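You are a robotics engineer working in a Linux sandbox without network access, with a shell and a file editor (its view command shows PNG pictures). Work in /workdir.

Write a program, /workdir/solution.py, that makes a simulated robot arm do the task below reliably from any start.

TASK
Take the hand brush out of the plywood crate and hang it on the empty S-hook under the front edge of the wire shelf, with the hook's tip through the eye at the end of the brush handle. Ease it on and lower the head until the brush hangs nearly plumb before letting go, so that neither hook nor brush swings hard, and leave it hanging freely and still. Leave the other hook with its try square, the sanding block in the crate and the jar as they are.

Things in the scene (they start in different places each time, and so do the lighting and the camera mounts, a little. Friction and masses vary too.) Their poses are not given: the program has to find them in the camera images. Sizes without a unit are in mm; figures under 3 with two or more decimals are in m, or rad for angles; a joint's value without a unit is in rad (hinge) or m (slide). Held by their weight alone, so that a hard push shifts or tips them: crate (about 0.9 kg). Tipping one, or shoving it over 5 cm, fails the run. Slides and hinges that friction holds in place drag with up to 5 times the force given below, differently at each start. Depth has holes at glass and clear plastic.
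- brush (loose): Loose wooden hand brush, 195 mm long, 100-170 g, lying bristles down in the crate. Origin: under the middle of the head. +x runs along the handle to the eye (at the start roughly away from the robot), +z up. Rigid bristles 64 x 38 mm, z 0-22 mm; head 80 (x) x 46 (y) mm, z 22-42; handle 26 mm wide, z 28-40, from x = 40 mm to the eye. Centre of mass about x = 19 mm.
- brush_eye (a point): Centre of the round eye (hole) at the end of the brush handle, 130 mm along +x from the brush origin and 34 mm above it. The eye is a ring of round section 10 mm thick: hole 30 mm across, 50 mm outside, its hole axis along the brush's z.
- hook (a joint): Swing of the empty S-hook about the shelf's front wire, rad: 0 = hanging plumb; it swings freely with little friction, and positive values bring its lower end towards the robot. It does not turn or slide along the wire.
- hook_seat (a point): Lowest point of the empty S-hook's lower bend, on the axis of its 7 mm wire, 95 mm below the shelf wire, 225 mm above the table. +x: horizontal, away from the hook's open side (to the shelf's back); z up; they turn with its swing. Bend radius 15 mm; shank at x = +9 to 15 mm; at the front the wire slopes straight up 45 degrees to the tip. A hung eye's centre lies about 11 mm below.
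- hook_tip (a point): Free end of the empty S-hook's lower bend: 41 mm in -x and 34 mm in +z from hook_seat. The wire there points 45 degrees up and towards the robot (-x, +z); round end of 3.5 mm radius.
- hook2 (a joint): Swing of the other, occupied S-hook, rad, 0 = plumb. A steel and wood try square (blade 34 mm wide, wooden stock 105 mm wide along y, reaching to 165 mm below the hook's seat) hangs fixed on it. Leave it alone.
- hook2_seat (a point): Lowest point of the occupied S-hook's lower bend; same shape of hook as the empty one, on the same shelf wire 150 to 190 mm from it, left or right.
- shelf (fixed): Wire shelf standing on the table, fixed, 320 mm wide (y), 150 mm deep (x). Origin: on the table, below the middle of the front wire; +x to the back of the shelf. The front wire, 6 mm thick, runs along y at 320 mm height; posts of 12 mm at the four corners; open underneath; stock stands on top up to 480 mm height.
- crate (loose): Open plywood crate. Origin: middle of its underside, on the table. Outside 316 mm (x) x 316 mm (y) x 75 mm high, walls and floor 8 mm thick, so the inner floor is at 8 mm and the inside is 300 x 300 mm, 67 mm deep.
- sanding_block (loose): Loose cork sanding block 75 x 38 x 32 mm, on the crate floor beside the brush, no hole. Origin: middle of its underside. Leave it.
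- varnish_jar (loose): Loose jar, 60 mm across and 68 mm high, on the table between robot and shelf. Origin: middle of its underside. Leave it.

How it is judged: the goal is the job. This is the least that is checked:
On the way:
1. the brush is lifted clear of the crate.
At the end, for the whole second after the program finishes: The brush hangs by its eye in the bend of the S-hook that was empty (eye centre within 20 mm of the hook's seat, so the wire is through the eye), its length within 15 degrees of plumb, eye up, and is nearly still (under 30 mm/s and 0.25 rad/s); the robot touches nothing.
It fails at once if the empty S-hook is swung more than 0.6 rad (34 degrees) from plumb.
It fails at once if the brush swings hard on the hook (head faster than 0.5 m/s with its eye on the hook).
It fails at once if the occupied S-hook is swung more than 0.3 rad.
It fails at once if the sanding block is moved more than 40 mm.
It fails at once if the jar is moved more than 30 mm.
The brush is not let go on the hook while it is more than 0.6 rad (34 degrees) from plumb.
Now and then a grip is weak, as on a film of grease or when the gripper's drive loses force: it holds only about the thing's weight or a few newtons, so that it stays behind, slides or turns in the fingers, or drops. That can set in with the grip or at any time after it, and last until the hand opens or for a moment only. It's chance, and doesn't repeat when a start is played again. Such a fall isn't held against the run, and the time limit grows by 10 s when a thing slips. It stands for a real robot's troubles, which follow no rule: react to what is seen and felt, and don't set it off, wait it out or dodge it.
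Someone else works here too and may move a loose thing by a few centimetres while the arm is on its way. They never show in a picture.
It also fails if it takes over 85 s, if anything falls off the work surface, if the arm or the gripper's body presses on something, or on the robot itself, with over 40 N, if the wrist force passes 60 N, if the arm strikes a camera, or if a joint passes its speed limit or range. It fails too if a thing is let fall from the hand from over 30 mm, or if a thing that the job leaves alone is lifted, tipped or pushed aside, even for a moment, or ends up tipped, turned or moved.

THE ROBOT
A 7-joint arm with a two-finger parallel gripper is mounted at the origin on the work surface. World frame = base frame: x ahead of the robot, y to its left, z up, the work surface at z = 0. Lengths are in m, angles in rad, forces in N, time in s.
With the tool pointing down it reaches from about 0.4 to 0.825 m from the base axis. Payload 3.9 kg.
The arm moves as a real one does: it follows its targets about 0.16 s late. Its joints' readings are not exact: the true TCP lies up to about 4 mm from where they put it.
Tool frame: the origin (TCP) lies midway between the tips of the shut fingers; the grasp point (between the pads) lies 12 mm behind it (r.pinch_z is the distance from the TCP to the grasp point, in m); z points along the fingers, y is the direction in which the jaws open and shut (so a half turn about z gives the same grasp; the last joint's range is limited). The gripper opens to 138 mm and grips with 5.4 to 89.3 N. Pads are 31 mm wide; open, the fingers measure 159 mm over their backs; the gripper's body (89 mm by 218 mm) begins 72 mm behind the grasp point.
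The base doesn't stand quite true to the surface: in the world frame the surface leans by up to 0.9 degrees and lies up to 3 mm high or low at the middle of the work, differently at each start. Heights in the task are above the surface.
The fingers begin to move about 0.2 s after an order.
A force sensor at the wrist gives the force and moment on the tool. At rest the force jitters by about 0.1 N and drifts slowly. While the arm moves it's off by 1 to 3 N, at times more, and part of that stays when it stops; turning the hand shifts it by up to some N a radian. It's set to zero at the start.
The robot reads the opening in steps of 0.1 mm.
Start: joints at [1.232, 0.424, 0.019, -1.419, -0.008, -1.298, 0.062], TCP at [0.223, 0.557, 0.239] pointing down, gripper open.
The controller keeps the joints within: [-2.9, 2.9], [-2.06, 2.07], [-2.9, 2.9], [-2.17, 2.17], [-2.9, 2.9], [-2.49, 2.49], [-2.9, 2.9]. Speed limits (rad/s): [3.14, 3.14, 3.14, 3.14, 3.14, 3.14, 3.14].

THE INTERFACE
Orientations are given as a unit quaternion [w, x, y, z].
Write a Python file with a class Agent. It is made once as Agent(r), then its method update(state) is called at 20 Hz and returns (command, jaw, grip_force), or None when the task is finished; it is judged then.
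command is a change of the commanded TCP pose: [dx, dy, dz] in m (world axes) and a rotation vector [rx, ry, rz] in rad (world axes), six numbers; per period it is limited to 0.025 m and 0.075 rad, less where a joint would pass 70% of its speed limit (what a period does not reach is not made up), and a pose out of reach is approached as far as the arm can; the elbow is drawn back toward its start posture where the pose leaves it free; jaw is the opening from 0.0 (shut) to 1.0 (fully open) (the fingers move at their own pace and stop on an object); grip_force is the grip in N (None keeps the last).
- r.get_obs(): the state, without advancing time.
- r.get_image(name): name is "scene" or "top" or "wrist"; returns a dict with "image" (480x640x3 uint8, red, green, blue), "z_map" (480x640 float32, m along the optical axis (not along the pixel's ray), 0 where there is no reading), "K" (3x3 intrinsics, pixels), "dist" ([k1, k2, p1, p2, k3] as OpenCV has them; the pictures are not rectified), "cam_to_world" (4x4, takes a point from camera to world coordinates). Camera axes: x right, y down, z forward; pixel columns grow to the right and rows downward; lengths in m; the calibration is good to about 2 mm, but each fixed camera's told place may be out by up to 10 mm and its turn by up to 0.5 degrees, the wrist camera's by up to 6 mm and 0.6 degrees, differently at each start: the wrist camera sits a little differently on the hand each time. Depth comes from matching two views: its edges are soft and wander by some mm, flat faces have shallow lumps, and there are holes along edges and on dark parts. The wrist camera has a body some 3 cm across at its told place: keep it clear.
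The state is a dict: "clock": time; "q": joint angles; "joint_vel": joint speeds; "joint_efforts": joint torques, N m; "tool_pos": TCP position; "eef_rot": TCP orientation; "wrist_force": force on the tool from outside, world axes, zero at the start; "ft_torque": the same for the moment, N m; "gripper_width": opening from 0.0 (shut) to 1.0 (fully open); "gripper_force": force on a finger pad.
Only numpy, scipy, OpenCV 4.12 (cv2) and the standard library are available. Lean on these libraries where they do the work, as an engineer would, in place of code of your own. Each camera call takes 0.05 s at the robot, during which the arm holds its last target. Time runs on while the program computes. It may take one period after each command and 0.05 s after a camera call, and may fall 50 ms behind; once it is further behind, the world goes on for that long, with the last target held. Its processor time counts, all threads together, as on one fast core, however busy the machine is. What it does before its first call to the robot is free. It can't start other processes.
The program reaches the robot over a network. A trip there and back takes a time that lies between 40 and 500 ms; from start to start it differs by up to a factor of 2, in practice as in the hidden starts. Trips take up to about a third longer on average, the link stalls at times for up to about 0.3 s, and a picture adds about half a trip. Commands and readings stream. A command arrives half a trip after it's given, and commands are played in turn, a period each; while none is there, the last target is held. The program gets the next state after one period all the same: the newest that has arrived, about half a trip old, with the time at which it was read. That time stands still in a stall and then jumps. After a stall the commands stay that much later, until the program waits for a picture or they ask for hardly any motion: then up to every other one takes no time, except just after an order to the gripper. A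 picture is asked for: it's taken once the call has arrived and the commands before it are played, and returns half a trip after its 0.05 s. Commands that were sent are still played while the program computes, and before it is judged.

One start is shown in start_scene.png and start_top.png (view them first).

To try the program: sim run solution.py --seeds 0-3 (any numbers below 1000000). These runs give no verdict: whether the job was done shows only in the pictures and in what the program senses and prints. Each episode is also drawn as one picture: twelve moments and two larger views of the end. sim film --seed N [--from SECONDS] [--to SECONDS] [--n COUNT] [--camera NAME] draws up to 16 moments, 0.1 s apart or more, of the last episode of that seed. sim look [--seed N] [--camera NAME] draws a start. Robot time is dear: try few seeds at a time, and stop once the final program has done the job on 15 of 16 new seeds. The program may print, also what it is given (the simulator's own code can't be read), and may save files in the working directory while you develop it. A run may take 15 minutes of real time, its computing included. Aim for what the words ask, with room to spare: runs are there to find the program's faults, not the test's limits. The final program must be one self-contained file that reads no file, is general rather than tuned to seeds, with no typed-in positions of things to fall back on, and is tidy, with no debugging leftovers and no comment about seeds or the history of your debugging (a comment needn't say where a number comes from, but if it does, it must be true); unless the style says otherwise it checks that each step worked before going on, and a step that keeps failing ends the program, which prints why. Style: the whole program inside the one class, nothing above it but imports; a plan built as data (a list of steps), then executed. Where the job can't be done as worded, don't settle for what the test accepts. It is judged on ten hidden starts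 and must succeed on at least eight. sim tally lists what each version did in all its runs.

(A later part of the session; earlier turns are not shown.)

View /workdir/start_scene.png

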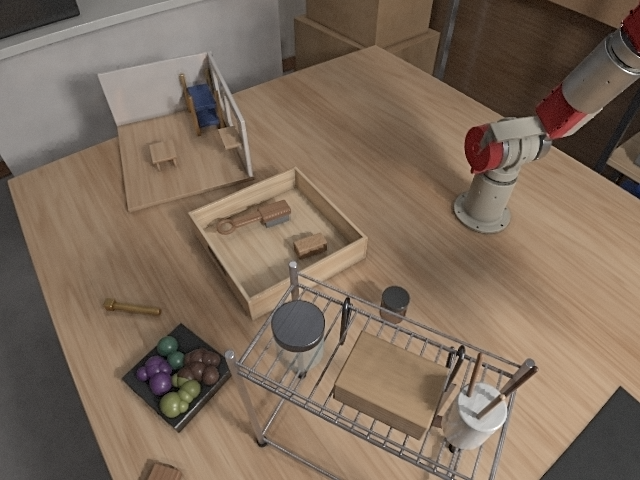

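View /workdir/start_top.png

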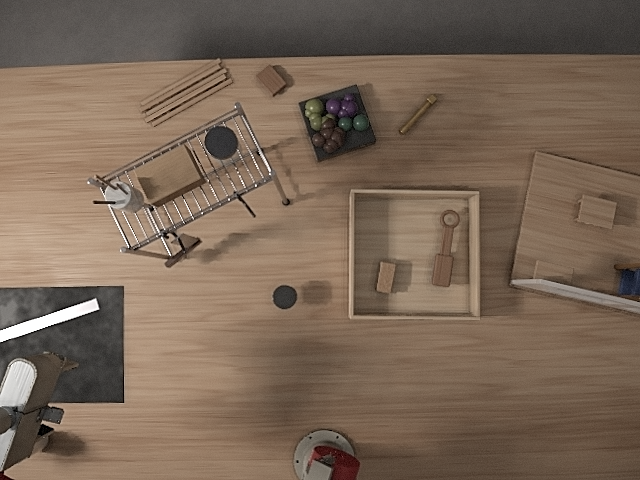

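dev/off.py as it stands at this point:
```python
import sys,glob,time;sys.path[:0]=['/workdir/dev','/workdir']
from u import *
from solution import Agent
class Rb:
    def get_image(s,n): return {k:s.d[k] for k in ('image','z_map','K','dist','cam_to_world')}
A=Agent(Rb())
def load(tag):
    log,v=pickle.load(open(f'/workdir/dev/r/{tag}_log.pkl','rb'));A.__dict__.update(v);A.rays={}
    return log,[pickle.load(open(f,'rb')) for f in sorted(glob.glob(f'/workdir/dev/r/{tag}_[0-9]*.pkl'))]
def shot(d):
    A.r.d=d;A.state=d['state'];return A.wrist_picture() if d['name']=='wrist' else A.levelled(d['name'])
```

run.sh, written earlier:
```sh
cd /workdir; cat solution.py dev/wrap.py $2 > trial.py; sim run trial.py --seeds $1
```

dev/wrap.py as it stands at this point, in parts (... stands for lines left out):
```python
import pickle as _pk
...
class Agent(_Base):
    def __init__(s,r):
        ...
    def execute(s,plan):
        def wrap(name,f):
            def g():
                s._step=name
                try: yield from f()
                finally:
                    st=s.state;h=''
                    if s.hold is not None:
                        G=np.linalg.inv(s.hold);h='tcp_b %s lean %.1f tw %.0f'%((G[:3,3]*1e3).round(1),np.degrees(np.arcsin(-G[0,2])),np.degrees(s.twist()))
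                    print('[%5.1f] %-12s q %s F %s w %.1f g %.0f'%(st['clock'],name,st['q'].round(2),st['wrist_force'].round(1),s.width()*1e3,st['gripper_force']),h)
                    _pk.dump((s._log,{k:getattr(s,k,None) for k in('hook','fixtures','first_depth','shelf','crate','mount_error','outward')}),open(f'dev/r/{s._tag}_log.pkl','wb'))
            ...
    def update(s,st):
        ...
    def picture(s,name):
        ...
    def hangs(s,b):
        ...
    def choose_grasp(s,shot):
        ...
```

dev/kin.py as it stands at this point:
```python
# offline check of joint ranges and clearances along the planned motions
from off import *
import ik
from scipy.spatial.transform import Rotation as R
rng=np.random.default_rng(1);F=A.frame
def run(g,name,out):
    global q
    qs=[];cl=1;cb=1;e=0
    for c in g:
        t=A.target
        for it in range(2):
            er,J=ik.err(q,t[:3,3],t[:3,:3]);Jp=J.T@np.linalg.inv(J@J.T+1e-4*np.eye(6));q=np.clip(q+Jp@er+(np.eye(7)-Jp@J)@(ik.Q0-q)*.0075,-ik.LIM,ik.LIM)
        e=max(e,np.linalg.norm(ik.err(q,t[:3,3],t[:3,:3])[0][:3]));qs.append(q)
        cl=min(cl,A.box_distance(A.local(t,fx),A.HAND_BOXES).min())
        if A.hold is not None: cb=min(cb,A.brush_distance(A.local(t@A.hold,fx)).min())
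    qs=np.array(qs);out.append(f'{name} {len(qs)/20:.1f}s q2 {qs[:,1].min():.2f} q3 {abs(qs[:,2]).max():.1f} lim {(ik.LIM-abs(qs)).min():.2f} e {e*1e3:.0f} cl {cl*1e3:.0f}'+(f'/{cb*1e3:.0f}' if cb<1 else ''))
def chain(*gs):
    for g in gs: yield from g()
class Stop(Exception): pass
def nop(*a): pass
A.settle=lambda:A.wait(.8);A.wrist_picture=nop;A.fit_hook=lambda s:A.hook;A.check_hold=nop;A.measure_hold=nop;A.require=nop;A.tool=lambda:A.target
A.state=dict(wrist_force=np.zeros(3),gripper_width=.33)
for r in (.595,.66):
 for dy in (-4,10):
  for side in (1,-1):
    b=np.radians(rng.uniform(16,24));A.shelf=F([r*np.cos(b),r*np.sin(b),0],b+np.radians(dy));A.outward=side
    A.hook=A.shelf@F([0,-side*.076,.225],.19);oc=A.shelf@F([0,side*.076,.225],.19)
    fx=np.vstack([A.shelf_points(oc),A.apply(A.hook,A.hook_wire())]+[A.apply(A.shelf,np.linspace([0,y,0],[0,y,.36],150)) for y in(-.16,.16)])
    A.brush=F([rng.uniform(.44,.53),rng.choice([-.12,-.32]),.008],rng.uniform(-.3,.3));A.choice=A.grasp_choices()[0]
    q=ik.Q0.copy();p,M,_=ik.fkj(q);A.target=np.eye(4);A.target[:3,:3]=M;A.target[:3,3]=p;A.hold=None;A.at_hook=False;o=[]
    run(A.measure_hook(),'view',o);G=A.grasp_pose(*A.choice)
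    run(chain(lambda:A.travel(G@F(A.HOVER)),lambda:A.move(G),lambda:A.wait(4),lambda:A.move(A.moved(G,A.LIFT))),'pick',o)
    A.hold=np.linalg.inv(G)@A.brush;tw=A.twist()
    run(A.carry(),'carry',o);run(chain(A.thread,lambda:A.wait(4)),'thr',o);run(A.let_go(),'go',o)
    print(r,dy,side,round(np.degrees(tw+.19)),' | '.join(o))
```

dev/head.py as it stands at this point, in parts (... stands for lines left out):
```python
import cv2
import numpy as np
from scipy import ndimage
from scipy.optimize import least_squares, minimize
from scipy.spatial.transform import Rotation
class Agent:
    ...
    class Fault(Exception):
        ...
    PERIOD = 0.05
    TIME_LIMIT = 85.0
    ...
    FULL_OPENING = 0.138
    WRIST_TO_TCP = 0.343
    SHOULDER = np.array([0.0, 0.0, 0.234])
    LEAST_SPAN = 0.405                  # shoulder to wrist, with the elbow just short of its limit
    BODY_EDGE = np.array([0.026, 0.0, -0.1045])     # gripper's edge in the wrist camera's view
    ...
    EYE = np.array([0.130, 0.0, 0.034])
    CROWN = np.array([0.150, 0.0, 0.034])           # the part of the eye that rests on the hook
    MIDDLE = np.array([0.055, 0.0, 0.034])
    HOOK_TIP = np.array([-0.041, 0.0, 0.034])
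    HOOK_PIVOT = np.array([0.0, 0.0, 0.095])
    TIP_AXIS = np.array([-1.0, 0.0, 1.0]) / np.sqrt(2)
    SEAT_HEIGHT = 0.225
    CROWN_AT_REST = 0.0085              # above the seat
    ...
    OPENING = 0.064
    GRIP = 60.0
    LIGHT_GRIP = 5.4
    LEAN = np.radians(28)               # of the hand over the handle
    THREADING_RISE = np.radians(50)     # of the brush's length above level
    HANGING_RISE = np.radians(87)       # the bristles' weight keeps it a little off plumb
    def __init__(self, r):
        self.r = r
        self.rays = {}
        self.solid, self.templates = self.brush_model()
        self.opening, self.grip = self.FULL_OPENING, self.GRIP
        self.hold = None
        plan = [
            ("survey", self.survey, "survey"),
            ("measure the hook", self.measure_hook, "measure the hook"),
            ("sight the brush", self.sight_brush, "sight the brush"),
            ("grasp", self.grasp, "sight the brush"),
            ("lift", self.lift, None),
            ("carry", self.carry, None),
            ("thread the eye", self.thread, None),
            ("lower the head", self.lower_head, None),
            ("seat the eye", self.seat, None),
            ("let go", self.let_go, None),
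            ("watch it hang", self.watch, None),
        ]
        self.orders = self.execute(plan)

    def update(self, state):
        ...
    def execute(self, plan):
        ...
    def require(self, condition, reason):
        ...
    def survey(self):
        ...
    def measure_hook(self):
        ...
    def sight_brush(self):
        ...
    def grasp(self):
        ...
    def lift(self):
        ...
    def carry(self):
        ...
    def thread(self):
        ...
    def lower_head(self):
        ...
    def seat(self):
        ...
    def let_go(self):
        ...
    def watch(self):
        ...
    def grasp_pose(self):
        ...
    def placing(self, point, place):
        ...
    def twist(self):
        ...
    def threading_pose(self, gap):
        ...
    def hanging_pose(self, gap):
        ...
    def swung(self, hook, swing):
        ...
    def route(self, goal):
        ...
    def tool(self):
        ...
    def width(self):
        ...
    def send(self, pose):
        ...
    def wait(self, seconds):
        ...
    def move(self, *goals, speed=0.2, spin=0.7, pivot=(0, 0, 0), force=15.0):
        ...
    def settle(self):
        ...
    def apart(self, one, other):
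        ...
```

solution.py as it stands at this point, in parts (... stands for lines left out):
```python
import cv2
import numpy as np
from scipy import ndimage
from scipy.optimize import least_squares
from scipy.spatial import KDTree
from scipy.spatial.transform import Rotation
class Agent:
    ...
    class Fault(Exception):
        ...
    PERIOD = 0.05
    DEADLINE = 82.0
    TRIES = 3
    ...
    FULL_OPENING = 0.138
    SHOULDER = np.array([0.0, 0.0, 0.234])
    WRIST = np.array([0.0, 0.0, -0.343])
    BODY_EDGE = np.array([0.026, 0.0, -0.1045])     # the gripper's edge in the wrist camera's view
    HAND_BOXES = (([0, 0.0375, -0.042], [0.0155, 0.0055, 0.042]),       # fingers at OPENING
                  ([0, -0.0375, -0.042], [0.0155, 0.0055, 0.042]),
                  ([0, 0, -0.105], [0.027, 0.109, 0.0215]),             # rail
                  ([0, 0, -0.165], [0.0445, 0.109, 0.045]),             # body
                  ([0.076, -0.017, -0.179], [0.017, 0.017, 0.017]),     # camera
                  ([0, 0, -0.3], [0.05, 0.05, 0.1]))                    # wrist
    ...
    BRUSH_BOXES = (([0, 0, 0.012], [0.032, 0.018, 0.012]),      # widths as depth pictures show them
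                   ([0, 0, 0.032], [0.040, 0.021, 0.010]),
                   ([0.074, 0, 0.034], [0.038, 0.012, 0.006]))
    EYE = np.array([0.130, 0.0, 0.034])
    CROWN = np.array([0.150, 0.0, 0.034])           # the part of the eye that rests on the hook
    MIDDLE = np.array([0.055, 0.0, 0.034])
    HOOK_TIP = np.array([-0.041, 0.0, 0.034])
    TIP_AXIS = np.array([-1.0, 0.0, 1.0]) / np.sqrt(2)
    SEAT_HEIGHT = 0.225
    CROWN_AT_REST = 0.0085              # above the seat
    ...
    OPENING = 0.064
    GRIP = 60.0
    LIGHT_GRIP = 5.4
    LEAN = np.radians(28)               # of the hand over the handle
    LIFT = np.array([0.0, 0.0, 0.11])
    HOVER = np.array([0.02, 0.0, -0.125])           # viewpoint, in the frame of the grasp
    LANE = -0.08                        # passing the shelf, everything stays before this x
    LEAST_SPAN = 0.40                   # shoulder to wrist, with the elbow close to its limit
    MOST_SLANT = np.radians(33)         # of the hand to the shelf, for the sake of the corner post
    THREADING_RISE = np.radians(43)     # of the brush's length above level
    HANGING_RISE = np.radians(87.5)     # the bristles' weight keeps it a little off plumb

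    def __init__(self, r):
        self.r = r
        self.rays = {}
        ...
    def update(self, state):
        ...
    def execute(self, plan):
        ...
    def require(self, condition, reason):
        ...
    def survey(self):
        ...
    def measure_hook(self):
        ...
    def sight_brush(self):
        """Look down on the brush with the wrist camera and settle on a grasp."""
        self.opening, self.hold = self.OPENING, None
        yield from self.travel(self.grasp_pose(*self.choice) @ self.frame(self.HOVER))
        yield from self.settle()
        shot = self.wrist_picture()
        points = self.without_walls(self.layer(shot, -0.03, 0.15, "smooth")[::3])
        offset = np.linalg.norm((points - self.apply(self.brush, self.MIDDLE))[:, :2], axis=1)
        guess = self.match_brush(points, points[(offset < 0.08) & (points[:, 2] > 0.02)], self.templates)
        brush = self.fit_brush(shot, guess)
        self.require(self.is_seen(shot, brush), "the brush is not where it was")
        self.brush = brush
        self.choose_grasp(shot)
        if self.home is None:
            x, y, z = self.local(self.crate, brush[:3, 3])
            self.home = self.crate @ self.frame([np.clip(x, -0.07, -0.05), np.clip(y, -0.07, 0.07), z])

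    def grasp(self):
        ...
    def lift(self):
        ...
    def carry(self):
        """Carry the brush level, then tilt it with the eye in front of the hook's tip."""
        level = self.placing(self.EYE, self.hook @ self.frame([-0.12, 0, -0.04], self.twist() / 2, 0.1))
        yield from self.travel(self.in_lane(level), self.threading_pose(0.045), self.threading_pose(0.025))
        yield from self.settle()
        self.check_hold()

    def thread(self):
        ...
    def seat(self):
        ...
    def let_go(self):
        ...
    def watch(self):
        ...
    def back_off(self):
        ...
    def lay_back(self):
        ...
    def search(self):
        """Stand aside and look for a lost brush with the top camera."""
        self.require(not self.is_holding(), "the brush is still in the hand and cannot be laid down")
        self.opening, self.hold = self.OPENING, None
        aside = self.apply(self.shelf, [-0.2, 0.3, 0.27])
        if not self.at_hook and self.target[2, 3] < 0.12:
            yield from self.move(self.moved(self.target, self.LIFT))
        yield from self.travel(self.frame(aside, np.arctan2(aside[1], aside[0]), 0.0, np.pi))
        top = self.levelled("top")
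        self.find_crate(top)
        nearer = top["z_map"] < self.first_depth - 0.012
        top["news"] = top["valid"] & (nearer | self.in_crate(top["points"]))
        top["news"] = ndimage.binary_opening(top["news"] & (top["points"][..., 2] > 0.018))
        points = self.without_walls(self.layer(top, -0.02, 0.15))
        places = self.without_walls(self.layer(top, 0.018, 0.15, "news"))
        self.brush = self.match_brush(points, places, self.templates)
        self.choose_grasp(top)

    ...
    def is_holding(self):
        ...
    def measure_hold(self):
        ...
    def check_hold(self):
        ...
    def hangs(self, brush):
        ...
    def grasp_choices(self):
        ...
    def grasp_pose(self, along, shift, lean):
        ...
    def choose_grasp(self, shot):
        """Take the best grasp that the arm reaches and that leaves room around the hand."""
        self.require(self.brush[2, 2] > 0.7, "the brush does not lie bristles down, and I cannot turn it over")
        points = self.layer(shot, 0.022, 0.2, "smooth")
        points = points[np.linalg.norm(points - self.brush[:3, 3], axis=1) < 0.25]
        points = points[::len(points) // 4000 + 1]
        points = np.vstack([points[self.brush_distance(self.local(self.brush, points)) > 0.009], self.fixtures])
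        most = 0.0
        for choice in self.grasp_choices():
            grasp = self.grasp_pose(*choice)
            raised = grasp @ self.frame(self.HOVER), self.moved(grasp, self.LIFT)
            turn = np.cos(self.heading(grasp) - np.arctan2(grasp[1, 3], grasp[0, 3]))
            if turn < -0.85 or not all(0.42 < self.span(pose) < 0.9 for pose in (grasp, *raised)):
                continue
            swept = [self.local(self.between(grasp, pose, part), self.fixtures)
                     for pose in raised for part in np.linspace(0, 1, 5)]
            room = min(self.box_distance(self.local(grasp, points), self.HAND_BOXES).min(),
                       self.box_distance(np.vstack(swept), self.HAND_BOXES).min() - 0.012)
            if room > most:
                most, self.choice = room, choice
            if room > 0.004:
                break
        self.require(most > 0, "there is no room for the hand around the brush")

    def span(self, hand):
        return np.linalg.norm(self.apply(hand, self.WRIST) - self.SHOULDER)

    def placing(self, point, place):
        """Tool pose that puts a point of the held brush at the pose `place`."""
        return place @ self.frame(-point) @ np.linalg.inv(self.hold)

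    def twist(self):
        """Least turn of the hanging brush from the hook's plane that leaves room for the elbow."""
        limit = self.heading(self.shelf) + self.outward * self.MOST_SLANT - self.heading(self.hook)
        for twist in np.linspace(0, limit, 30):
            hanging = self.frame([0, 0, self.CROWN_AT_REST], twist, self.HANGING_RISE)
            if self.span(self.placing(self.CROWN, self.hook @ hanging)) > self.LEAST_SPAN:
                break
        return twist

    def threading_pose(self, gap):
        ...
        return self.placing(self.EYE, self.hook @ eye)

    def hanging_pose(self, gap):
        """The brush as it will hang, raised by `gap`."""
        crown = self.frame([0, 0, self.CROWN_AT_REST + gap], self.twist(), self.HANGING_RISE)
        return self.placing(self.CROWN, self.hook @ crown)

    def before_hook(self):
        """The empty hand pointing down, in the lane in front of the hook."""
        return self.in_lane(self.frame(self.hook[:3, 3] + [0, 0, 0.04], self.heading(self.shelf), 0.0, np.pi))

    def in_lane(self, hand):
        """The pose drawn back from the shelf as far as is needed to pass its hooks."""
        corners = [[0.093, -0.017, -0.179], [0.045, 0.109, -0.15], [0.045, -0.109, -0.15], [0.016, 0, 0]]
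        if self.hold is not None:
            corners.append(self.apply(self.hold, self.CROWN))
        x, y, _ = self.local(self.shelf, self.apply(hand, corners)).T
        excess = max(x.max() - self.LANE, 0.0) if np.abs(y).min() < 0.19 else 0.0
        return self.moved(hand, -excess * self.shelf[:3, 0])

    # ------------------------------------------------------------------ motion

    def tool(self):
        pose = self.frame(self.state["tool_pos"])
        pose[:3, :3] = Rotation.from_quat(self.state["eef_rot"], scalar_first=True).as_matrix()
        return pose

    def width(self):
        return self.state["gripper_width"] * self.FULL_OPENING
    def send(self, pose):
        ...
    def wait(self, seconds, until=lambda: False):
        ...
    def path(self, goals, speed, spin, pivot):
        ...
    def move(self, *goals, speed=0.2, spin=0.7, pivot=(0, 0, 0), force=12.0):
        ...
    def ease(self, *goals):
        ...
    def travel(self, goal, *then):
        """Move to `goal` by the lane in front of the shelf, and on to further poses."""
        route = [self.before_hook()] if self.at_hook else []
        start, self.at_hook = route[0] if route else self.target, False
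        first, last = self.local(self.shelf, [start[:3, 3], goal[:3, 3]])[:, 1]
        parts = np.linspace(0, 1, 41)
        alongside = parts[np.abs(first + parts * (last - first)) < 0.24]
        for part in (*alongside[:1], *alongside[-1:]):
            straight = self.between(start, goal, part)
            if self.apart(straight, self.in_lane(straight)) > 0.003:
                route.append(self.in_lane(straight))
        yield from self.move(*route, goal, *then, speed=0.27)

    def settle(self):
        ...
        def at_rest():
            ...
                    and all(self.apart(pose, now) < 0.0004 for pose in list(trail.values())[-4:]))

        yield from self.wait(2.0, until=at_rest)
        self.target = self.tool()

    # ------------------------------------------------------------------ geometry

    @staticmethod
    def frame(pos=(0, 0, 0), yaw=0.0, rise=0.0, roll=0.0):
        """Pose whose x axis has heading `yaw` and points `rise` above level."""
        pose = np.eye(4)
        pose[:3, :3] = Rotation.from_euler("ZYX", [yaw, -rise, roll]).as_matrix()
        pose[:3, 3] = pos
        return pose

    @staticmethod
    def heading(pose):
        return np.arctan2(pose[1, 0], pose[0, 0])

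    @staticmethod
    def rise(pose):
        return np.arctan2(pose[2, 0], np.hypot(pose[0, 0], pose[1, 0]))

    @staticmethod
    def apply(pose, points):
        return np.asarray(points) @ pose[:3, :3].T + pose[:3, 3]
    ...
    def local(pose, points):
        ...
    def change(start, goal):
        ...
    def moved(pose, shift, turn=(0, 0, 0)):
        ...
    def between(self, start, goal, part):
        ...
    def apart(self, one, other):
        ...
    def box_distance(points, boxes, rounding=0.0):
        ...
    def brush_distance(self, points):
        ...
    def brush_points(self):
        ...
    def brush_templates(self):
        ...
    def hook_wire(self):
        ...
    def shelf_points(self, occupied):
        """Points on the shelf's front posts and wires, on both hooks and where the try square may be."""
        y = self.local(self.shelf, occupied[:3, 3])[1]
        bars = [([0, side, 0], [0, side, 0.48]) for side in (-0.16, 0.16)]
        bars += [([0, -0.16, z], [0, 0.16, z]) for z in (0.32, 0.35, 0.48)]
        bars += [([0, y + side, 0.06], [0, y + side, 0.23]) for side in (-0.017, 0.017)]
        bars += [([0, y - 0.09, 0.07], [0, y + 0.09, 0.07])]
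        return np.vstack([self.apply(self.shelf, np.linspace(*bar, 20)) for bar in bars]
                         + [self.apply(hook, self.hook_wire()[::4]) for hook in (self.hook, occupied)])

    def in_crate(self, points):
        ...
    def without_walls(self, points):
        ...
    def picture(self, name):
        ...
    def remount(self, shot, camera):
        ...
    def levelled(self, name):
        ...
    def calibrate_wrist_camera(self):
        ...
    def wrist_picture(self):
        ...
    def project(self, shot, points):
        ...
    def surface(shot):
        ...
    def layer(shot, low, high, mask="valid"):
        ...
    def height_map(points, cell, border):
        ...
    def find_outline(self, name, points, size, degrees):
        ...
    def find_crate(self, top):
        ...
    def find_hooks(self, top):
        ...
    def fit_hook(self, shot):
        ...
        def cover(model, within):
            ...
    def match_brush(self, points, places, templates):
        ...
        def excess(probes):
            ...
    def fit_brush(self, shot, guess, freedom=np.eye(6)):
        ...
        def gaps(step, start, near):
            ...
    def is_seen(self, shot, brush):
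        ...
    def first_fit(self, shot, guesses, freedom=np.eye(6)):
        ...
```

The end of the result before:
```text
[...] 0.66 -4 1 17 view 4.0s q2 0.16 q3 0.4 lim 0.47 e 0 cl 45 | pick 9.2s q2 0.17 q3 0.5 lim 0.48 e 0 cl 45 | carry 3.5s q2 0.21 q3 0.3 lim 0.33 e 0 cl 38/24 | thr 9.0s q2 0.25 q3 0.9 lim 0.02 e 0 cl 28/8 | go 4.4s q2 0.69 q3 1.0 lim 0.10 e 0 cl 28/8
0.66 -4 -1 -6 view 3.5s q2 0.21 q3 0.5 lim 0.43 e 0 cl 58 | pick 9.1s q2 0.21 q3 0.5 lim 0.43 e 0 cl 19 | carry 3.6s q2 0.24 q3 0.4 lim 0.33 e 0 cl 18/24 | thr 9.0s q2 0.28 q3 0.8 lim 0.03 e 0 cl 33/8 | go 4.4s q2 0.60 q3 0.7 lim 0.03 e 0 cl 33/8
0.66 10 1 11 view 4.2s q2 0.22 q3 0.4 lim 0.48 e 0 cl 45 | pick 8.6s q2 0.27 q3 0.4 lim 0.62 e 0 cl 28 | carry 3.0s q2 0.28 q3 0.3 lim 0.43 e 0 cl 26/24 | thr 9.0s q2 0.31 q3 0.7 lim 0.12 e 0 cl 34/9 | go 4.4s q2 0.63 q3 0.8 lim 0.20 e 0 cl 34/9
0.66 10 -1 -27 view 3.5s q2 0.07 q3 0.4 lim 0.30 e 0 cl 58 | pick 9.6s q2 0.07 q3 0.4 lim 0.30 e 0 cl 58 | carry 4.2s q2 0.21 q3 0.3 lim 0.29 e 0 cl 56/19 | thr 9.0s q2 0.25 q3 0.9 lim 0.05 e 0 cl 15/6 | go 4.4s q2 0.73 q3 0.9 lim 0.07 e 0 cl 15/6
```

```bash
cd /workdir; python3 - <<'E'
s=open('solution.py').read()
s=s.replace("(last - first)) < 0.24]","(last - first)) < 0.33]").replace("if np.abs(y).min() < 0.19 else","if np.abs(y).min() < 0.25 else")
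a=s.index("    def twist(self)");b=s.index("    def before_hook")
s=s[:a]+'''    def attitude(self):
        """Twist from the hook's plane and rise at which the brush is hung: the best the elbow allows."""
        limit = self.heading(self.shelf) + self.outward * self.MOST_SLANT - self.heading(self.hook)
        options = [(twist, self.HANGING_RISE) for twist in np.linspace(0, limit, 30)]
        options += [(limit, self.HANGING_RISE - short) for short in np.radians(np.arange(1, 7))]
        for option in options:
            crown = self.frame([0, 0, self.CROWN_AT_REST], *option)
            if self.span(self.placing(self.CROWN, self.hook @ crown)) > self.LEAST_SPAN:
                break
        return option

    def threading_pose(self, gap):
        """The eye on the line of the hook's tip, `gap` short of it."""
        eye = self.frame(self.HOOK_TIP + gap * self.TIP_AXIS, 0.75 * self.attitude()[0], self.THREADING_RISE)
        return self.placing(self.EYE, self.hook @ eye)

    def hanging_pose(self, gap):
        """The brush as it will hang, raised by `gap`."""
        crown = self.frame([0, 0, self.CROWN_AT_REST + gap], *self.attitude())
        return self.placing(self.CROWN, self.hook @ crown)

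'''+s[b:]
s=s.replace("""        level = self.placing(self.EYE, self.hook @ self.frame([-0.12, 0, -0.04], self.twist() / 2, 0.1))
        yield from self.travel(self.in_lane(level),""","""        eye = self.hook @ self.frame([-0.12, 0, -0.04], self.attitude()[0] / 2, 0.1)
        level = self.in_lane(self.placing(self.EYE, eye))
        yield from self.travel(level,""")
s=s.replace("np.clip(y, -0.07, 0.07), z]","np.clip(y, -0.035, 0.035), z]")
open('solution.py','w').write(s)
w=open('dev/wrap.py').read().replace("tw %.0f'","tw %s'").replace("np.degrees(s.twist())","np.degrees(s.attitude()).round()");open('dev/wrap.py','w').write(w)
k=open('dev/kin.py').read()
k=k[:k.index("for r in (.595")].replace("out.append(f'{name}","ST.append((qs[:,1].min(),(ik.LIM-abs(qs)).min(),-e,cl));out.append(f'{name}")+'''
rng=np.random.default_rng(int(sys.argv[1]))
for n in range(25):
    ST=[];side=rng.choice([1,-1]);u=rng.uniform;sp=u(.075,.095)
    A.shelf=F([u(.565,.63),u(.17,.255),0],np.radians(u(13,30)));A.outward=side
    A.hook=A.shelf@F([0,-side*sp,.225],.19);oc=A.shelf@F([0,side*sp,.225],.19);A.fixtures=A.shelf_points(oc)
    fx=np.vstack([A.fixtures,A.apply(A.hook,A.hook_wire())]+[A.apply(A.shelf,np.linspace([0,y,0],[0,y,.36],150)) for y in(-.16,.16)])
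    A.brush=F([u(.44,.53),rng.choice([u(-.2,-.11),u(-.35,-.27)]),.008],u(-.3,.3))
    A.choose_grasp(dict(points=np.zeros((2,2,3)),smooth=np.ones((2,2),bool)))
    if A.choice!=A.grasp_choices()[0]: print('choice',A.choice,A.brush[:2,3],A.shelf[:2,3])
    if A.choice[2]!=A.LEAN: continue
    q=ik.Q0.copy();p,M,_=ik.fkj(q);A.target=np.eye(4);A.target[:3,:3]=M;A.target[:3,3]=p;A.hold=None;A.at_hook=False;o=[]
    run(A.measure_hook(),'view',o);G=A.grasp_pose(*A.choice)
    run(chain(lambda:A.travel(G@F(A.HOVER)),lambda:A.move(G),lambda:A.wait(4),lambda:A.move(A.moved(G,A.LIFT))),'pick',o)
    A.hold=np.linalg.inv(G)@A.brush;tw=np.degrees(A.attitude())+[11,0]
    run(A.carry(),'carry',o);run(chain(A.thread,lambda:A.wait(4)),'thr',o);run(A.let_go(),'go',o)
    m=np.min(ST,0)
    if m[0]<-.02 or m[1]<.01 or m[3]<.016: print(round(np.hypot(*A.hook[:2,3]),3),side,tw.round(),' | '.join(o))
'''
open('dev/kin.py','w').write(k)
E
for i in 1 2 3 4; do OMP_NUM_THREADS=1 python3 dev/kin.py $i > dev/k$i.txt 2>&1 & done; wait; cat dev/k?.txt
cat > dev/t6.py <<'E'
from off import *
for tag in ('46638','22912','84208','37124','69612'):
    log,D=load(tag);d1=[d for d in D if d['step']=='sight the brush'][0];d2=[d for d in D if d['step']=='grasp'][0]
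    g=d2['brush'];B1=A.fit_brush(shot(d1),g);s=shot(d2);B2=A.fit_brush(s,g);print(tag,A.change(g,B1),A.change(g,B2),A.apart(B1,B2))
E
python3 dev/t6.py
```

```text
0.643 -1 [-22.  88.] view 3.5s q2 0.10 q3 0.4 lim 0.31 e 0 cl 58 | pick 9.3s q2 0.10 q3 0.4 lim 0.31 e 0 cl 46 | carry 3.8s q2 0.18 q3 0.4 lim 0.27 e 0 cl 15/22 | thr 9.1s q2 0.23 q3 1.0 lim 0.05 e 0 cl 22/7 | go 4.5s q2 0.77 q3 0.9 lim 0.08 e 0 cl 22/7
0.631 -1 [-31.  88.] view 3.5s q2 0.03 q3 0.4 lim 0.25 e 0 cl 58 | pick 9.4s q2 0.03 q3 0.4 lim 0.25 e 0 cl 58 | carry 4.1s q2 0.16 q3 0.4 lim 0.24 e 0 cl 46/20 | thr 9.1s q2 0.21 q3 1.0 lim 0.05 e 0 cl 14/5 | go 4.5s q2 0.81 q3 1.0 lim 0.08 e 0 cl 14/5
0.612 -1 [-25.  88.] view 3.5s q2 0.04 q3 0.4 lim 0.26 e 0 cl 58 | pick 9.5s q2 0.04 q3 0.5 lim 0.26 e 0 cl 58 | carry 4.3s q2 0.13 q3 0.4 lim 0.20 e 0 cl 13/21 | thr 9.1s q2 0.18 q3 1.1 lim 0.03 e 0 cl 18/6 | go 4.4s q2 0.87 q3 1.1 lim 0.08 e 0 cl 18/6
0.629 -1 [-30.  88.] view 3.5s q2 0.03 q3 0.4 lim 0.26 e 0 cl 58 | pick 9.2s q2 0.03 q3 0.4 lim 0.26 e 0 cl 52 | carry 3.7s q2 0.16 q3 0.4 lim 0.24 e 0 cl 16/21 | thr 9.1s q2 0.21 q3 1.0 lim 0.05 e 0 cl 13/5 | go 4.5s q2 0.82 q3 1.0 lim 0.09 e 0 cl 13/5
0.657 -1 [-10.  88.] view 3.4s q2 0.18 q3 0.5 lim 0.40 e 0 cl 58 | pick 9.3s q2 0.18 q3 0.5 lim 0.40 e 0 cl 3 | carry 3.9s q2 0.20 q3 0.3 lim 0.29 e 0 cl -4/24 | thr 9.1s q2 0.25 q3 0.9 lim 0.05 e 0 cl 37/8 | go 4.5s q2 0.68 q3 0.8 lim 0.06 e 0 cl 37/8
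0.638 -1 [-27.  88.] view 3.5s q2 0.06 q3 0.4 lim 0.28 e 0 cl 58 | pick 9.0s q2 0.06 q3 0.4 lim 0.28 e 0 cl 22 | carry 3.6s q2 0.17 q3 0.4 lim 0.25 e 0 cl 15/21 | thr 9.1s q2 0.22 q3 1.0 lim 0.05 e 0 cl 17/6 | go 4.5s q2 0.79 q3 1.0 lim 0.08 e 0 cl 17/6
0.593 -1 [-33.  82.] view 3.5s q2 -0.07 q3 0.4 lim 0.17 e 0 cl 58 | pick 9.4s q2 -0.07 q3 0.5 lim 0.17 e 0 cl 52 | carry 4.0s q2 0.08 q3 0.3 lim 0.15 e 0 cl 38/20 | thr 8.8s q2 0.13 q3 1.0 lim 0.00 e 14 cl 14/5 | go 4.5s q2 0.76 q3 1.0 lim 0.03 e 0 cl 14/5
choice (0.06, -0.008, np.float64(0.4886921905584123)) [ 0.484  -0.1442] [0.6191 0.1784]
0.635 -1 [-16.  88.] view 3.3s q2 0.12 q3 0.4 lim 0.34 e 0 cl 58 | pick 9.1s q2 0.12 q3 0.4 lim 0.34 e 0 cl -20 | carry 3.6s q2 0.17 q3 0.3 lim 0.25 e 0 cl -19/23 | thr 9.1s q2 0.21 q3 1.0 lim 0.04 e 0 cl 30/7 | go 4.4s q2 0.78 q3 1.0 lim 0.07 e 0 cl 30/7
0.638 -1 [-30.  88.] view 3.5s q2 0.04 q3 0.4 lim 0.27 e 0 cl 58 | pick 9.4s q2 0.04 q3 0.4 lim 0.27 e 0 cl 58 | carry 4.2s q2 0.17 q3 0.4 lim 0.25 e 0 cl 52/21 | thr 9.1s q2 0.21 q3 1.0 lim 0.05 e 0 cl 16/5 | go 4.5s q2 0.77 q3 0.9 lim 0.07 e 0 cl 16/5
0.61 -1 [-28.  88.] view 3.4s q2 0.02 q3 0.3 lim 0.24 e 0 cl 58 | pick 9.1s q2 0.02 q3 0.4 lim 0.24 e 0 cl -3 | carry 3.7s q2 0.13 q3 0.3 lim 0.20 e 0 cl 1/21 | thr 9.1s q2 0.18 q3 1.1 lim 0.04 e 0 cl 19/6 | go 4.4s q2 0.90 q3 1.1 lim 0.10 e 0 cl 19/6
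0.654 -1 [-16.  88.] view 3.3s q2 0.12 q3 0.4 lim 0.34 e 0 cl 58 | pick 9.1s q2 0.12 q3 0.4 lim 0.34 e 0 cl 21 | carry 3.6s q2 0.19 q3 0.3 lim 0.28 e 0 cl 14/23 | thr 9.1s q2 0.23 q3 0.9 lim 0.04 e 0 cl 31/7 | go 4.5s q2 0.68 q3 0.8 lim 0.05 e 0 cl 31/7
0.603 1 [30. 88.] view 4.0s q2 0.08 q3 0.5 lim 0.38 e 0 cl 47 | pick 8.9s q2 0.08 q3 0.6 lim 0.40 e 0 cl 47 | carry 3.6s q2 0.14 q3 0.3 lim 0.26 e 0 cl 37/23 | thr 9.1s q2 0.19 q3 0.6 lim 0.04 e 0 cl 15/8 | go 4.5s q2 0.55 q3 0.7 lim 0.10 e 0 cl 15/8
0.623 1 [29. 88.] view 3.9s q2 0.09 q3 0.5 lim 0.41 e 0 cl 48 | pick 8.9s q2 0.10 q3 0.5 lim 0.41 e 0 cl 48 | carry 3.6s q2 0.16 q3 0.3 lim 0.28 e 0 cl 36/23 | thr 9.1s q2 0.20 q3 0.7 lim 0.03 e 0 cl 16/8 | go 4.5s q2 0.58 q3 0.8 lim 0.10 e 0 cl 16/8
0.618 -1 [-18.  88.] view 3.4s q2 0.10 q3 0.4 lim 0.32 e 0 cl 58 | pick 9.6s q2 0.10 q3 0.5 lim 0.32 e 0 cl 25 | carry 4.2s q2 0.15 q3 0.3 lim 0.22 e 0 cl 11/23 | thr 9.1s q2 0.19 q3 1.1 lim 0.03 e 0 cl 23/7 | go 4.5s q2 0.85 q3 1.0 lim 0.08 e 0 cl 23/7
0.63 -1 [-19.  88.] view 3.3s q2 0.10 q3 0.4 lim 0.32 e 0 cl 58 | pick 9.1s q2 0.10 q3 0.4 lim 0.32 e 0 cl -3 | carry 3.7s q2 0.17 q3 0.4 lim 0.24 e 0 cl -8/22 | thr 9.1s q2 0.21 q3 1.0 lim 0.05 e 0 cl 27/7 | go 4.5s q2 0.82 q3 1.0 lim 0.08 e 0 cl 27/7
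0.6 -1 [-30.  88.] view 3.5s q2 -0.01 q3 0.4 lim 0.22 e 0 cl 58 | pick 9.0s q2 -0.01 q3 0.4 lim 0.22 e 0 cl -1 | carry 3.9s q2 0.11 q3 0.4 lim 0.18 e 0 cl 16/21 | thr 9.1s q2 0.16 q3 1.1 lim 0.02 e 0 cl 17/5 | go 4.4s q2 0.90 q3 1.1 lim 0.08 e 0 cl 17/5
0.689 -1 [11. 88.] view 3.3s q2 0.26 q3 0.5 lim 0.50 e 0 cl 58 | pick 9.4s q2 0.26 q3 0.5 lim 0.51 e 0 cl 58 | carry 3.9s q2 0.24 q3 0.3 lim 0.35 e 0 cl 19/24 | thr 9.0s q2 0.28 q3 0.3 lim 0.00 e 27 cl 27/8 | go 4.4s q2 0.45 q3 0.3 lim 0.00 e 24 cl 27/8
0.681 -1 [-1. 88.] view 3.4s q2 0.21 q3 0.5 lim 0.44 e 0 cl 58 | pick 9.3s q2 0.21 q3 0.5 lim 0.44 e 0 cl 58 | carry 3.8s q2 0.23 q3 0.3 lim 0.33 e 0 cl 20/25 | thr 9.1s q2 0.27 q3 0.5 lim 0.00 e 3 cl 37/8 | go 4.4s q2 0.51 q3 0.5 lim 0.00 e 3 cl 37/8
0.653 1 [12. 88.] view 4.1s q2 0.18 q3 0.4 lim 0.44 e 0 cl 45 | pick 8.5s q2 0.20 q3 0.5 lim 0.54 e 0 cl 6 | carry 3.7s q2 0.22 q3 0.3 lim 0.34 e 0 cl 19/24 | thr 9.0s q2 0.26 q3 0.8 lim 0.03 e 0 cl 34/9 | go 4.5s q2 0.66 q3 1.0 lim 0.10 e 0 cl 34/9
0.617 -1 [-31.  88.] view 3.5s q2 0.01 q3 0.4 lim 0.23 e 0 cl 58 | pick 9.2s q2 0.01 q3 0.4 lim 0.23 e 0 cl 27 | carry 3.8s q2 0.15 q3 0.4 lim 0.22 e 0 cl 16/20 | thr 9.1s q2 0.19 q3 1.1 lim 0.04 e 0 cl 13/5 | go 4.5s q2 0.86 q3 1.0 lim 0.08 e 0 cl 13/5
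0.612 -1 [-33.  84.] view 3.5s q2 -0.02 q3 0.4 lim 0.21 e 0 cl 58 | pick 9.0s q2 -0.02 q3 0.4 lim 0.21 e 0 cl 15 | carry 3.5s q2 0.12 q3 0.3 lim 0.19 e 0 cl 12/20 | thr 8.9s q2 0.17 q3 1.1 lim 0.03 e 0 cl 13/5 | go 4.4s q2 0.82 q3 1.0 lim 0.07 e 0 cl 13/5
0.654 -1 [-19.  88.] view 3.5s q2 0.12 q3 0.4 lim 0.34 e 0 cl 58 | pick 9.0s q2 0.12 q3 0.4 lim 0.34 e 0 cl 11 | carry 3.9s q2 0.20 q3 0.4 lim 0.28 e 0 cl 18/22 | thr 9.1s q2 0.24 q3 0.9 lim 0.05 e 0 cl 28/7 | go 4.4s q2 0.70 q3 0.9 lim 0.06 e 0 cl 28/7
0.612 -1 [-33.  82.] view 3.5s q2 -0.03 q3 0.4 lim 0.21 e 0 cl 58 | pick 9.4s q2 -0.03 q3 0.4 lim 0.21 e 0 cl 52 | carry 4.1s q2 0.12 q3 0.3 lim 0.19 e 0 cl 39/20 | thr 8.8s q2 0.16 q3 1.0 lim 0.02 e 0 cl 18/5 | go 4.4s q2 0.75 q3 1.0 lim 0.06 e 0 cl 18/5
0.629 -1 [-33.  84.] view 3.6s q2 0.01 q3 0.4 lim 0.24 e 0 cl 58 | pick 9.3s q2 0.01 q3 0.5 lim 0.24 e 0 cl 58 | carry 4.0s q2 0.15 q3 0.4 lim 0.23 e 0 cl 54/20 | thr 8.8s q2 0.20 q3 1.0 lim 0.04 e 0 cl 12/5 | go 4.4s q2 0.74 q3 1.0 lim 0.07 e 0 cl 12/5
0.644 -1 [-28.  88.] view 3.6s q2 0.06 q3 0.4 lim 0.28 e 0 cl 58 | pick 9.5s q2 0.06 q3 0.5 lim 0.28 e 0 cl 58 | carry 4.0s q2 0.18 q3 0.3 lim 0.26 e 0 cl 54/21 | thr 9.1s q2 0.22 q3 0.9 lim 0.04 e 0 cl 13/6 | go 4.4s q2 0.73 q3 0.9 lim 0.06 e 0 cl 13/6
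46638 [ 0.0006  0.0045  0.0001 -0.0002 -0.001  -0.0361] [ 0.0007  0.0038 -0.0004  0.0012 -0.0021 -0.0293] 0.0010620564099801343
22912 [-0.0003 -0.0057  0.0001  0.0056  0.0005  0.0464] [-0.0002 -0.0052  0.0004  0.0079 -0.0002  0.0424] 0.0007506215092279835
84208 [-0.0004 -0.0038  0.     -0.0041 -0.0004  0.029 ] [-0.0012 -0.0046 -0.     -0.0023 -0.0024  0.0385] 0.0014528947749259612
37124 [ 0.0007 -0.0083  0.0002 -0.0032  0.0004  0.0685] [ 0.0006 -0.0077  0.0001  0.0054  0.0023  0.0635] 0.001196423663587327
69612 [-0.002  -0.0088  0.0003  0.0032 -0.0002  0.0709] [-0.002  -0.0082  0.0008  0.0075 -0.0014  0.065 ] 0.0011340960667429957
```

```bash
cd /workdir; python3 - <<'E'
s=open('solution.py').read()
a=s.index("    def in_lane");b=s.index("    # ------------------------------------------------------------------ motion")
s=s[:a]+'''    def in_lane(self, hand):
        """The pose drawn back as far as is needed to pass the shelf, and wide of its corner if beside it."""
        corners = [[0.093, -0.017, -0.179], [0.016, 0, 0]]
        corners += [[0.045, y, z] for y in (-0.109, 0.109) for z in (-0.1, -0.21)]
        if self.hold is not None:
            corners.append(self.apply(self.hold, self.CROWN))
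        x, y, _ = self.local(self.shelf, self.apply(hand, corners)).T
        back, wide = x.max() - self.LANE, 0.26 - np.abs(y).min()
        if back < 0 or wide < 0:
            return hand
        return self.moved(hand, self.shelf[:3, :3] @ [-back, np.sign(y[0]) * wide * (wide < 0.11), 0])

'''+s[b:]
s=s.replace("(last - first)) < 0.33]","(last - first)) < 0.30]")
s=s.replace("""        options = [(twist, self.HANGING_RISE) for twist in np.linspace(0, limit, 30)]
""","""        least = self.bearing(self.hook) + self.outward * self.LEAST_SLANT - self.heading(self.hook)
        options = [(twist, self.HANGING_RISE) for twist in np.linspace(least, limit, 25)]
""")
s=s.replace("""    MOST_SLANT =""","""    LEAST_SLANT = np.radians(18)        # of the hand to the line from the base, so the elbow gives way
    MOST_SLANT =""")
s=s.replace("""    @staticmethod
    def rise(""","""    @staticmethod
    def bearing(pose):
        return np.arctan2(pose[1, 3], pose[0, 3])

    @staticmethod
    def rise(""")
s=s.replace("np.arctan2(grasp[1, 3], grasp[0, 3])","self.bearing(grasp)")
s=s.replace("""        aside = self.apply(self.shelf, [-0.2, 0.3, 0.27])""","""        aside = self.shelf @ self.frame([-0.2, 0.3, 0.27])""").replace("self.frame(aside, np.arctan2(aside[1], aside[0]), 0.0, np.pi)","self.frame(aside[:3, 3], self.bearing(aside), 0.0, np.pi)")
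s=s.replace("""        bars = [([0, side, 0], [0, side, 0.48]) for side in (-0.16, 0.16)]
""","""        bars = [([x, side, 0], [x, side, 0.38]) for x in (0, 0.15) for side in (-0.16, 0.16)]
        bars += [([0, side, 0.33], [0.15, side, 0.33]) for side in (-0.16, 0.16)]
""").replace("shelf's front posts","shelf's posts")
open('solution.py','w').write(s)
E
sed -i 's/m\[3\]<.016/m[3]<.012 or ST[1][3]<.025 or ST[2][3]<.016/' dev/kin.py
for i in 1 2 3 4; do OMP_NUM_THREADS=1 python3 dev/kin.py $i > dev/k$i.txt 2>&1 & done; wait; cat dev/k?.txt
```

```text
0.62 1 [24. 88.] view 4.0s q2 0.12 q3 0.5 lim 0.41 e 0 cl 45 | pick 9.1s q2 0.13 q3 0.5 lim 0.45 e 0 cl 21 | carry 3.5s q2 0.17 q3 0.3 lim 0.29 e 0 cl 23/25 | thr 9.1s q2 0.21 q3 0.7 lim 0.04 e 0 cl 20/8 | go 4.4s q2 0.58 q3 0.8 lim 0.10 e 0 cl 20/8
0.593 -1 [-33.  82.] view 3.5s q2 -0.07 q3 0.4 lim 0.17 e 0 cl 58 | pick 9.4s q2 -0.07 q3 0.5 lim 0.17 e 0 cl 58 | carry 4.0s q2 0.08 q3 0.3 lim 0.15 e 0 cl 38/20 | thr 8.8s q2 0.13 q3 1.0 lim 0.00 e 14 cl 14/5 | go 4.5s q2 0.76 q3 1.0 lim 0.03 e 0 cl 14/5
choice (0.06, -0.008, np.float64(0.4886921905584123)) [ 0.484  -0.1442] [0.6191 0.1784]
0.655 1 [ 7. 88.] view 4.1s q2 0.19 q3 0.4 lim 0.44 e 0 cl 45 | pick 9.1s q2 0.21 q3 0.5 lim 0.54 e 0 cl 16 | carry 3.5s q2 0.24 q3 0.3 lim 0.44 e 0 cl 33/26 | thr 9.0s q2 0.28 q3 0.9 lim 0.04 e 0 cl 21/8 | go 4.5s q2 0.57 q3 1.0 lim 0.11 e 0 cl 33/8
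0.612 -1 [-33.  84.] view 3.5s q2 -0.02 q3 0.4 lim 0.21 e 0 cl 58 | pick 9.0s q2 -0.02 q3 0.4 lim 0.21 e 0 cl 15 | carry 3.9s q2 0.12 q3 0.3 lim 0.19 e 0 cl 35/20 | thr 8.9s q2 0.17 q3 1.1 lim 0.03 e 0 cl 13/5 | go 4.4s q2 0.82 q3 1.0 lim 0.07 e 0 cl 13/5
0.612 -1 [-33.  82.] view 3.5s q2 -0.03 q3 0.4 lim 0.21 e 0 cl 58 | pick 9.4s q2 -0.03 q3 0.5 lim 0.21 e 0 cl 58 | carry 4.1s q2 0.12 q3 0.3 lim 0.19 e 0 cl 39/20 | thr 8.8s q2 0.16 q3 1.0 lim 0.02 e 0 cl 18/5 | go 4.4s q2 0.75 q3 1.0 lim 0.06 e 0 cl 18/5
0.629 -1 [-33.  84.] view 3.6s q2 0.01 q3 0.4 lim 0.24 e 0 cl 58 | pick 9.3s q2 0.01 q3 0.5 lim 0.24 e 0 cl 58 | carry 4.0s q2 0.15 q3 0.4 lim 0.23 e 0 cl 54/20 | thr 8.8s q2 0.20 q3 1.0 lim 0.04 e 0 cl 12/5 | go 4.4s q2 0.74 q3 1.0 lim 0.07 e 0 cl 12/5
0.638 1 [12. 88.] view 4.0s q2 0.17 q3 0.4 lim 0.43 e 0 cl 47 | pick 8.9s q2 0.20 q3 0.5 lim 0.53 e 0 cl 24 | carry 3.5s q2 0.21 q3 0.3 lim 0.33 e 0 cl 32/24 | thr 9.0s q2 0.25 q3 0.7 lim 0.04 e 0 cl 24/8 | go 4.4s q2 0.61 q3 0.9 lim 0.10 e 0 cl 24/8
```

```bash
cd /workdir; rm dev/r/22912*; sh dev/run.sh 2,3,11,12
```

```text
seed 2: ran (42.16 s, 0.39 s of it while the program computed)
  peaks (forces smoothed over 0.04 s; joint_speed as a share of its limit): {'wrist_N': 5.9, 'joint_speed': 0.68}
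  printed:
    tag 22912
    [  0.0] survey       q [ 1.23  0.43  0.03 -1.42 -0.01 -1.29  0.07] F [0. 0. 0.] w 138.0 g 0 
    [  6.7] measure_hook q [ 0.05  0.08 -0.21 -1.76  0.53 -0.96 -1.06] F [ 0.2 -0.4 -0.6] w 64.0 g 0 
    [ 10.7] sight_brush  q [-0.2   0.85 -0.03 -1.07 -0.08 -1.7  -0.21] F [ 0.2  0.1 -0.6] w 64.0 g 0 
    [ 17.1] grasp        q [-0.22  0.8   0.   -1.46 -0.11 -1.36 -0.17] F [ 0.1 -0.3  0.4] w 45.9 g 60 tcp_b [20.9 -0.  22.3] lean 28.0 tw [16. 88.]
    [ 19.2] lift         q [-0.22  0.68  0.01 -1.37 -0.11 -1.57 -0.19] F [ 0.1  0.1 -1.6] w 45.9 g 60 tcp_b [20.4 -0.  22.1] lean 28.1 tw [16. 88.]
    [ 23.3] carry        q [ 0.02  0.15  0.02 -1.93  0.21 -0.86 -0.76] F [-1.  -0.1 -1.5] w 45.9 g 60 tcp_b [18.7 -0.  22.1] lean 28.3 tw [15. 88.]
    [ 29.0] thread       q [-0.23  0.54 -0.03 -2.15  1.86 -0.86 -2.63] F [-0.1 -0.3 -1.7] w 45.9 g 60 tcp_b [19.8 -0.  23.1] lean 28.3 tw [16. 88.]
    [ 34.1] seat         q [-0.17  0.58 -0.11 -2.13  1.86 -0.92 -2.63] F [-0.4  0.2  5.7] w 45.9 g 60 tcp_b [19.8 -0.  23.1] lean 28.3 tw [16. 88.]
          eye [  1.4  -1.4 -12.1] tilt [1.9 0.8] twist 15.8
    [ 38.3] let_go       q [-0.07  0.43 -0.17 -2.08  1.45 -0.69 -2.16] F [-0.1 -0.3 -0.6] w 64.0 g 0 
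          eye [  0.2  -0.4 -13.3] tilt [ 2.6 -0.5] twist 14.8
          eye [  0.3  -0.3 -13.3] tilt [ 2.6 -0.4] twist 14.8
          eye [  0.1  -0.3 -13.3] tilt [ 2.5 -0.5] twist 14.9
          eye [  0.3  -0.4 -13.2] tilt [ 2.6 -0.4] twist 14.7
    The brush hangs still on the hook.
    [ 40.2] watch        q [-0.07  0.43 -0.17 -2.08  1.45 -0.69 -2.16] F [-0.3 -0.1 -0.5] w 64.0 g 0 
seed 3: ran (41.88 s, 0.41 s of it while the program computed)
  peaks (forces smoothed over 0.04 s; joint_speed as a share of its limit): {'wrist_N': 5.65, 'joint_speed': 0.58}
  printed:
    tag 21879
    [  0.0] survey       q [ 1.23  0.42  0.03 -1.42 -0.   -1.29  0.06] F [0. 0. 0.] w 138.0 g 0 
    [  6.5] measure_hook q [-0.03  0.11 -0.19 -1.72  0.58 -1.05 -1.25] F [ 0.  -0.1 -0.1] w 64.0 g 0 
    [ 11.4] sight_brush  q [-0.5   0.98  0.03 -0.79 -0.05 -1.86 -0.04] F [-0.1 -0.2 -0.6] w 64.0 g 0 
    [ 17.7] grasp        q [-0.49  0.91  0.06 -1.22 -0.09 -1.5  -0.07] F [-0.7 -0.2  0.4] w 45.9 g 60 tcp_b [21.1 -0.  23.1] lean 28.0 tw [ 5. 88.]
    [ 19.8] lift         q [-0.49  0.8   0.07 -1.13 -0.09 -1.69 -0.08] F [-0.1 -0.3 -1.8] w 45.9 g 60 tcp_b [20.8 -0.  23.4] lean 28.1 tw [ 5. 88.]
    [ 24.4] carry        q [-0.05  0.16  0.05 -1.91  0.22 -0.87 -0.82] F [-0.4  0.  -2. ] w 45.9 g 60 tcp_b [20.8  0.  23.3] lean 28.1 tw [ 5. 88.]
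    [ 30.3] thread       q [-0.23  0.54 -0.05 -2.15  1.85 -0.87 -2.63] F [-0.  -0.5 -1.6] w 45.9 g 60 tcp_b [20.9  0.  23.2] lean 28.1 tw [ 5. 88.]
    [ 34.1] seat         q [-0.18  0.58 -0.12 -2.14  1.88 -0.92 -2.64] F [-0.1 -0.2  5.1] w 45.9 g 60 tcp_b [20.9  0.  23.2] lean 28.1 tw [ 5. 88.]
          eye [ -0.5  -0.2 -14.8] tilt [2.3 0.1] twist 4.7
    [ 38.4] let_go       q [-0.08  0.43 -0.18 -2.09  1.47 -0.69 -2.18] F [-0.2 -0.5 -0.5] w 64.0 g 0 
          eye [  0.6   0.3 -15.2] tilt [2.2 0.3] twist 2.0
          eye [  0.6   0.2 -15.2] tilt [2.2 0.1] twist 1.8
          eye [  0.6  -0.1 -15.2] tilt [2.2 0.2] twist 2.2
          eye [  0.6  -0.2 -15.2] tilt [ 2.2 -0.1] twist 2.0
    The brush hangs still on the hook.
    [ 40.1] watch        q [-0.08  0.43 -0.18 -2.09  1.47 -0.69 -2.18] F [-0.  -0.2 -0.1] w 64.0 g 0 
seed 11: ran (44.09 s, 0.38 s of it while the program computed)
  peaks (forces smoothed over 0.04 s; joint_speed as a share of its limit): {'wrist_N': 6.05, 'joint_speed': 0.4}
  printed:
    tag 64922
    [  0.0] survey       q [ 1.23  0.42  0.03 -1.42 -0.01 -1.3   0.07] F [0. 0. 0.] w 138.0 g 0 
    [  5.5] measure_hook q [ 1.18  0.1  -0.25 -1.86 -0.58 -0.98  1.34] F [-0.3  0.   0.1] w 64.0 g 0 
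    [ 11.4] sight_brush  q [-0.04  0.74 -0.11 -1.3  -0.15 -1.54 -0.45] F [ 0.3 -0.3  0. ] w 64.0 g 0 
    [ 18.5] grasp        q [-0.12  0.76 -0.07 -1.57 -0.2  -1.25 -0.41] F [-0.2 -0.   1.1] w 45.9 g 60 tcp_b [20.7 -0.  23.1] lean 28.0 tw [-26.  88.]
    [ 20.6] lift         q [-0.12  0.63 -0.07 -1.49 -0.2  -1.46 -0.45] F [-0.2 -0.4 -1.2] w 45.9 g 60 tcp_b [20.2 -0.  23.2] lean 28.1 tw [-26.  88.]
    [ 25.6] carry        q [ 0.78  0.16 -0.04 -1.97 -0.22 -0.81  0.76] F [-0.1 -0.2 -0.6] w 45.9 g 60 tcp_b [20.   0.  23.7] lean 28.1 tw [-26.  88.]
    [ 31.3] thread       q [ 1.63  1.12 -1.04 -2.13  0.21  0.3   1.01] F [-0.4 -0.2 -1.1] w 45.9 g 60 tcp_b [20.6  0.  23. ] lean 28.0 tw [-26.  88.]
    [ 35.5] seat         q [ 1.6   1.07 -0.98 -2.11  0.44  0.3   0.75] F [ 0.2 -0.2  5.8] w 45.9 g 60 tcp_b [20.6  0.  23. ] lean 28.0 tw [-26.  88.]
          eye [ -0.5   0.  -15.1] tilt [ 1.9 -1.3] twist -25.7
    [ 39.8] let_go       q [ 1.6   0.83 -0.95 -2.08  0.35 -0.01  0.65] F [-0.2  0.  -0.1] w 64.0 g 0 
          eye [ -0.1   0.1 -14.2] tilt [ 2.4 -0.4] twist -17.8
          eye [ -0.1   0.2 -14.3] tilt [ 2.4 -0.4] twist -17.9
          eye [ -0.2   0.1 -14.3] tilt [ 2.3 -0.5] twist -18.1
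          eye [ -0.2   0.1 -14.4] tilt [ 2.4 -0.4] twist -18.0
    The brush hangs still on the hook.
    [ 42.0] watch        q [ 1.6   0.83 -0.95 -2.08  0.35 -0.01  0.65] F [-0.2  0.  -0.2] w 64.0 g 0 
seed 12: ran (43.79 s, 0.37 s of it while the program computed)
  peaks (forces smoothed over 0.04 s; joint_speed as a share of its limit): {'wrist_N': 6.25, 'joint_speed': 0.68}
  printed:
    tag 85763
    [  0.0] survey       q [ 1.23  0.43  0.03 -1.42 -0.   -1.29  0.06] F [0. 0. 0.] w 138.0 g 0 
    [  6.7] measure_hook q [ 0.3   0.02 -0.24 -1.83  0.43 -0.85 -0.82] F [ 0.3 -0.  -0.4] w 64.0 g 0 
    [ 10.9] sight_brush  q [-0.12  0.78 -0.07 -1.21 -0.08 -1.63 -0.25] F [-0.2  0.1 -0.1] w 64.0 g 0 
    [ 18.0] grasp        q [-0.18  0.78 -0.02 -1.49 -0.12 -1.34 -0.23] F [-0.5 -0.   0.1] w 45.9 g 60 tcp_b [20.9 -0.  22.6] lean 28.1 tw [16. 88.]
    [ 20.1] lift         q [-0.19  0.66 -0.01 -1.41 -0.12 -1.55 -0.25] F [-0.1  0.4 -1.8] w 45.9 g 60 tcp_b [20.3 -0.  22.6] lean 28.1 tw [16. 88.]
    [ 24.8] carry        q [ 0.17  0.16  0.01 -1.92  0.17 -0.85 -0.64] F [ 0.1  0.4 -1.2] w 45.9 g 60 tcp_b [20.4 -0.  22.7] lean 28.2 tw [16. 88.]
    [ 31.0] thread       q [-0.07  0.54 -0.08 -2.14  1.92 -0.85 -2.62] F [ 0.   0.3 -1.8] w 45.9 g 60 tcp_b [20.2  0.  23.7] lean 28.3 tw [16. 88.]
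    [ 35.1] seat         q [-0.01  0.58 -0.16 -2.14  1.94 -0.9  -2.63] F [ 0.2 -0.3  6.3] w 45.9 g 60 tcp_b [20.2  0.  23.7] lean 28.3 tw [16. 88.]
          eye [  1.1  -0.5 -14.2] tilt [2.1 0.4] twist 15.9
    [ 39.5] let_go       q [ 0.09  0.43 -0.21 -2.08  1.5  -0.65 -2.15] F [ 0.1  0.3 -0.2] w 64.0 g 0 
          eye [  0.2  -1.6 -14.9] tilt [ 2.7 -0.3] twist 9.4
          eye [  0.1  -1.  -14.8] tilt [ 2.7 -0.3] twist 8.9
          eye [  0.1  -1.3 -14.8] tilt [ 2.6 -0. ] twist 9.6
          eye [  0.2  -1.1 -14.9] tilt [ 2.7 -0.2] twist 8.9
    The brush hangs still on the hook.
    [ 41.7] watch        q [ 0.09  0.43 -0.21 -2.08  1.5  -0.65 -2.15] F [-0.2  0.4 -0.5] w 64.0 g 0 
seed 2 drawn, picture: /workdir/pics/film_24_2.png
seed 3 drawn, picture: /workdir/pics/film_24_3.png
seed 11 drawn, picture: /workdir/pics/film_24_11.png
seed 12 drawn, picture: /workdir/pics/film_24_12.png
4 run
```

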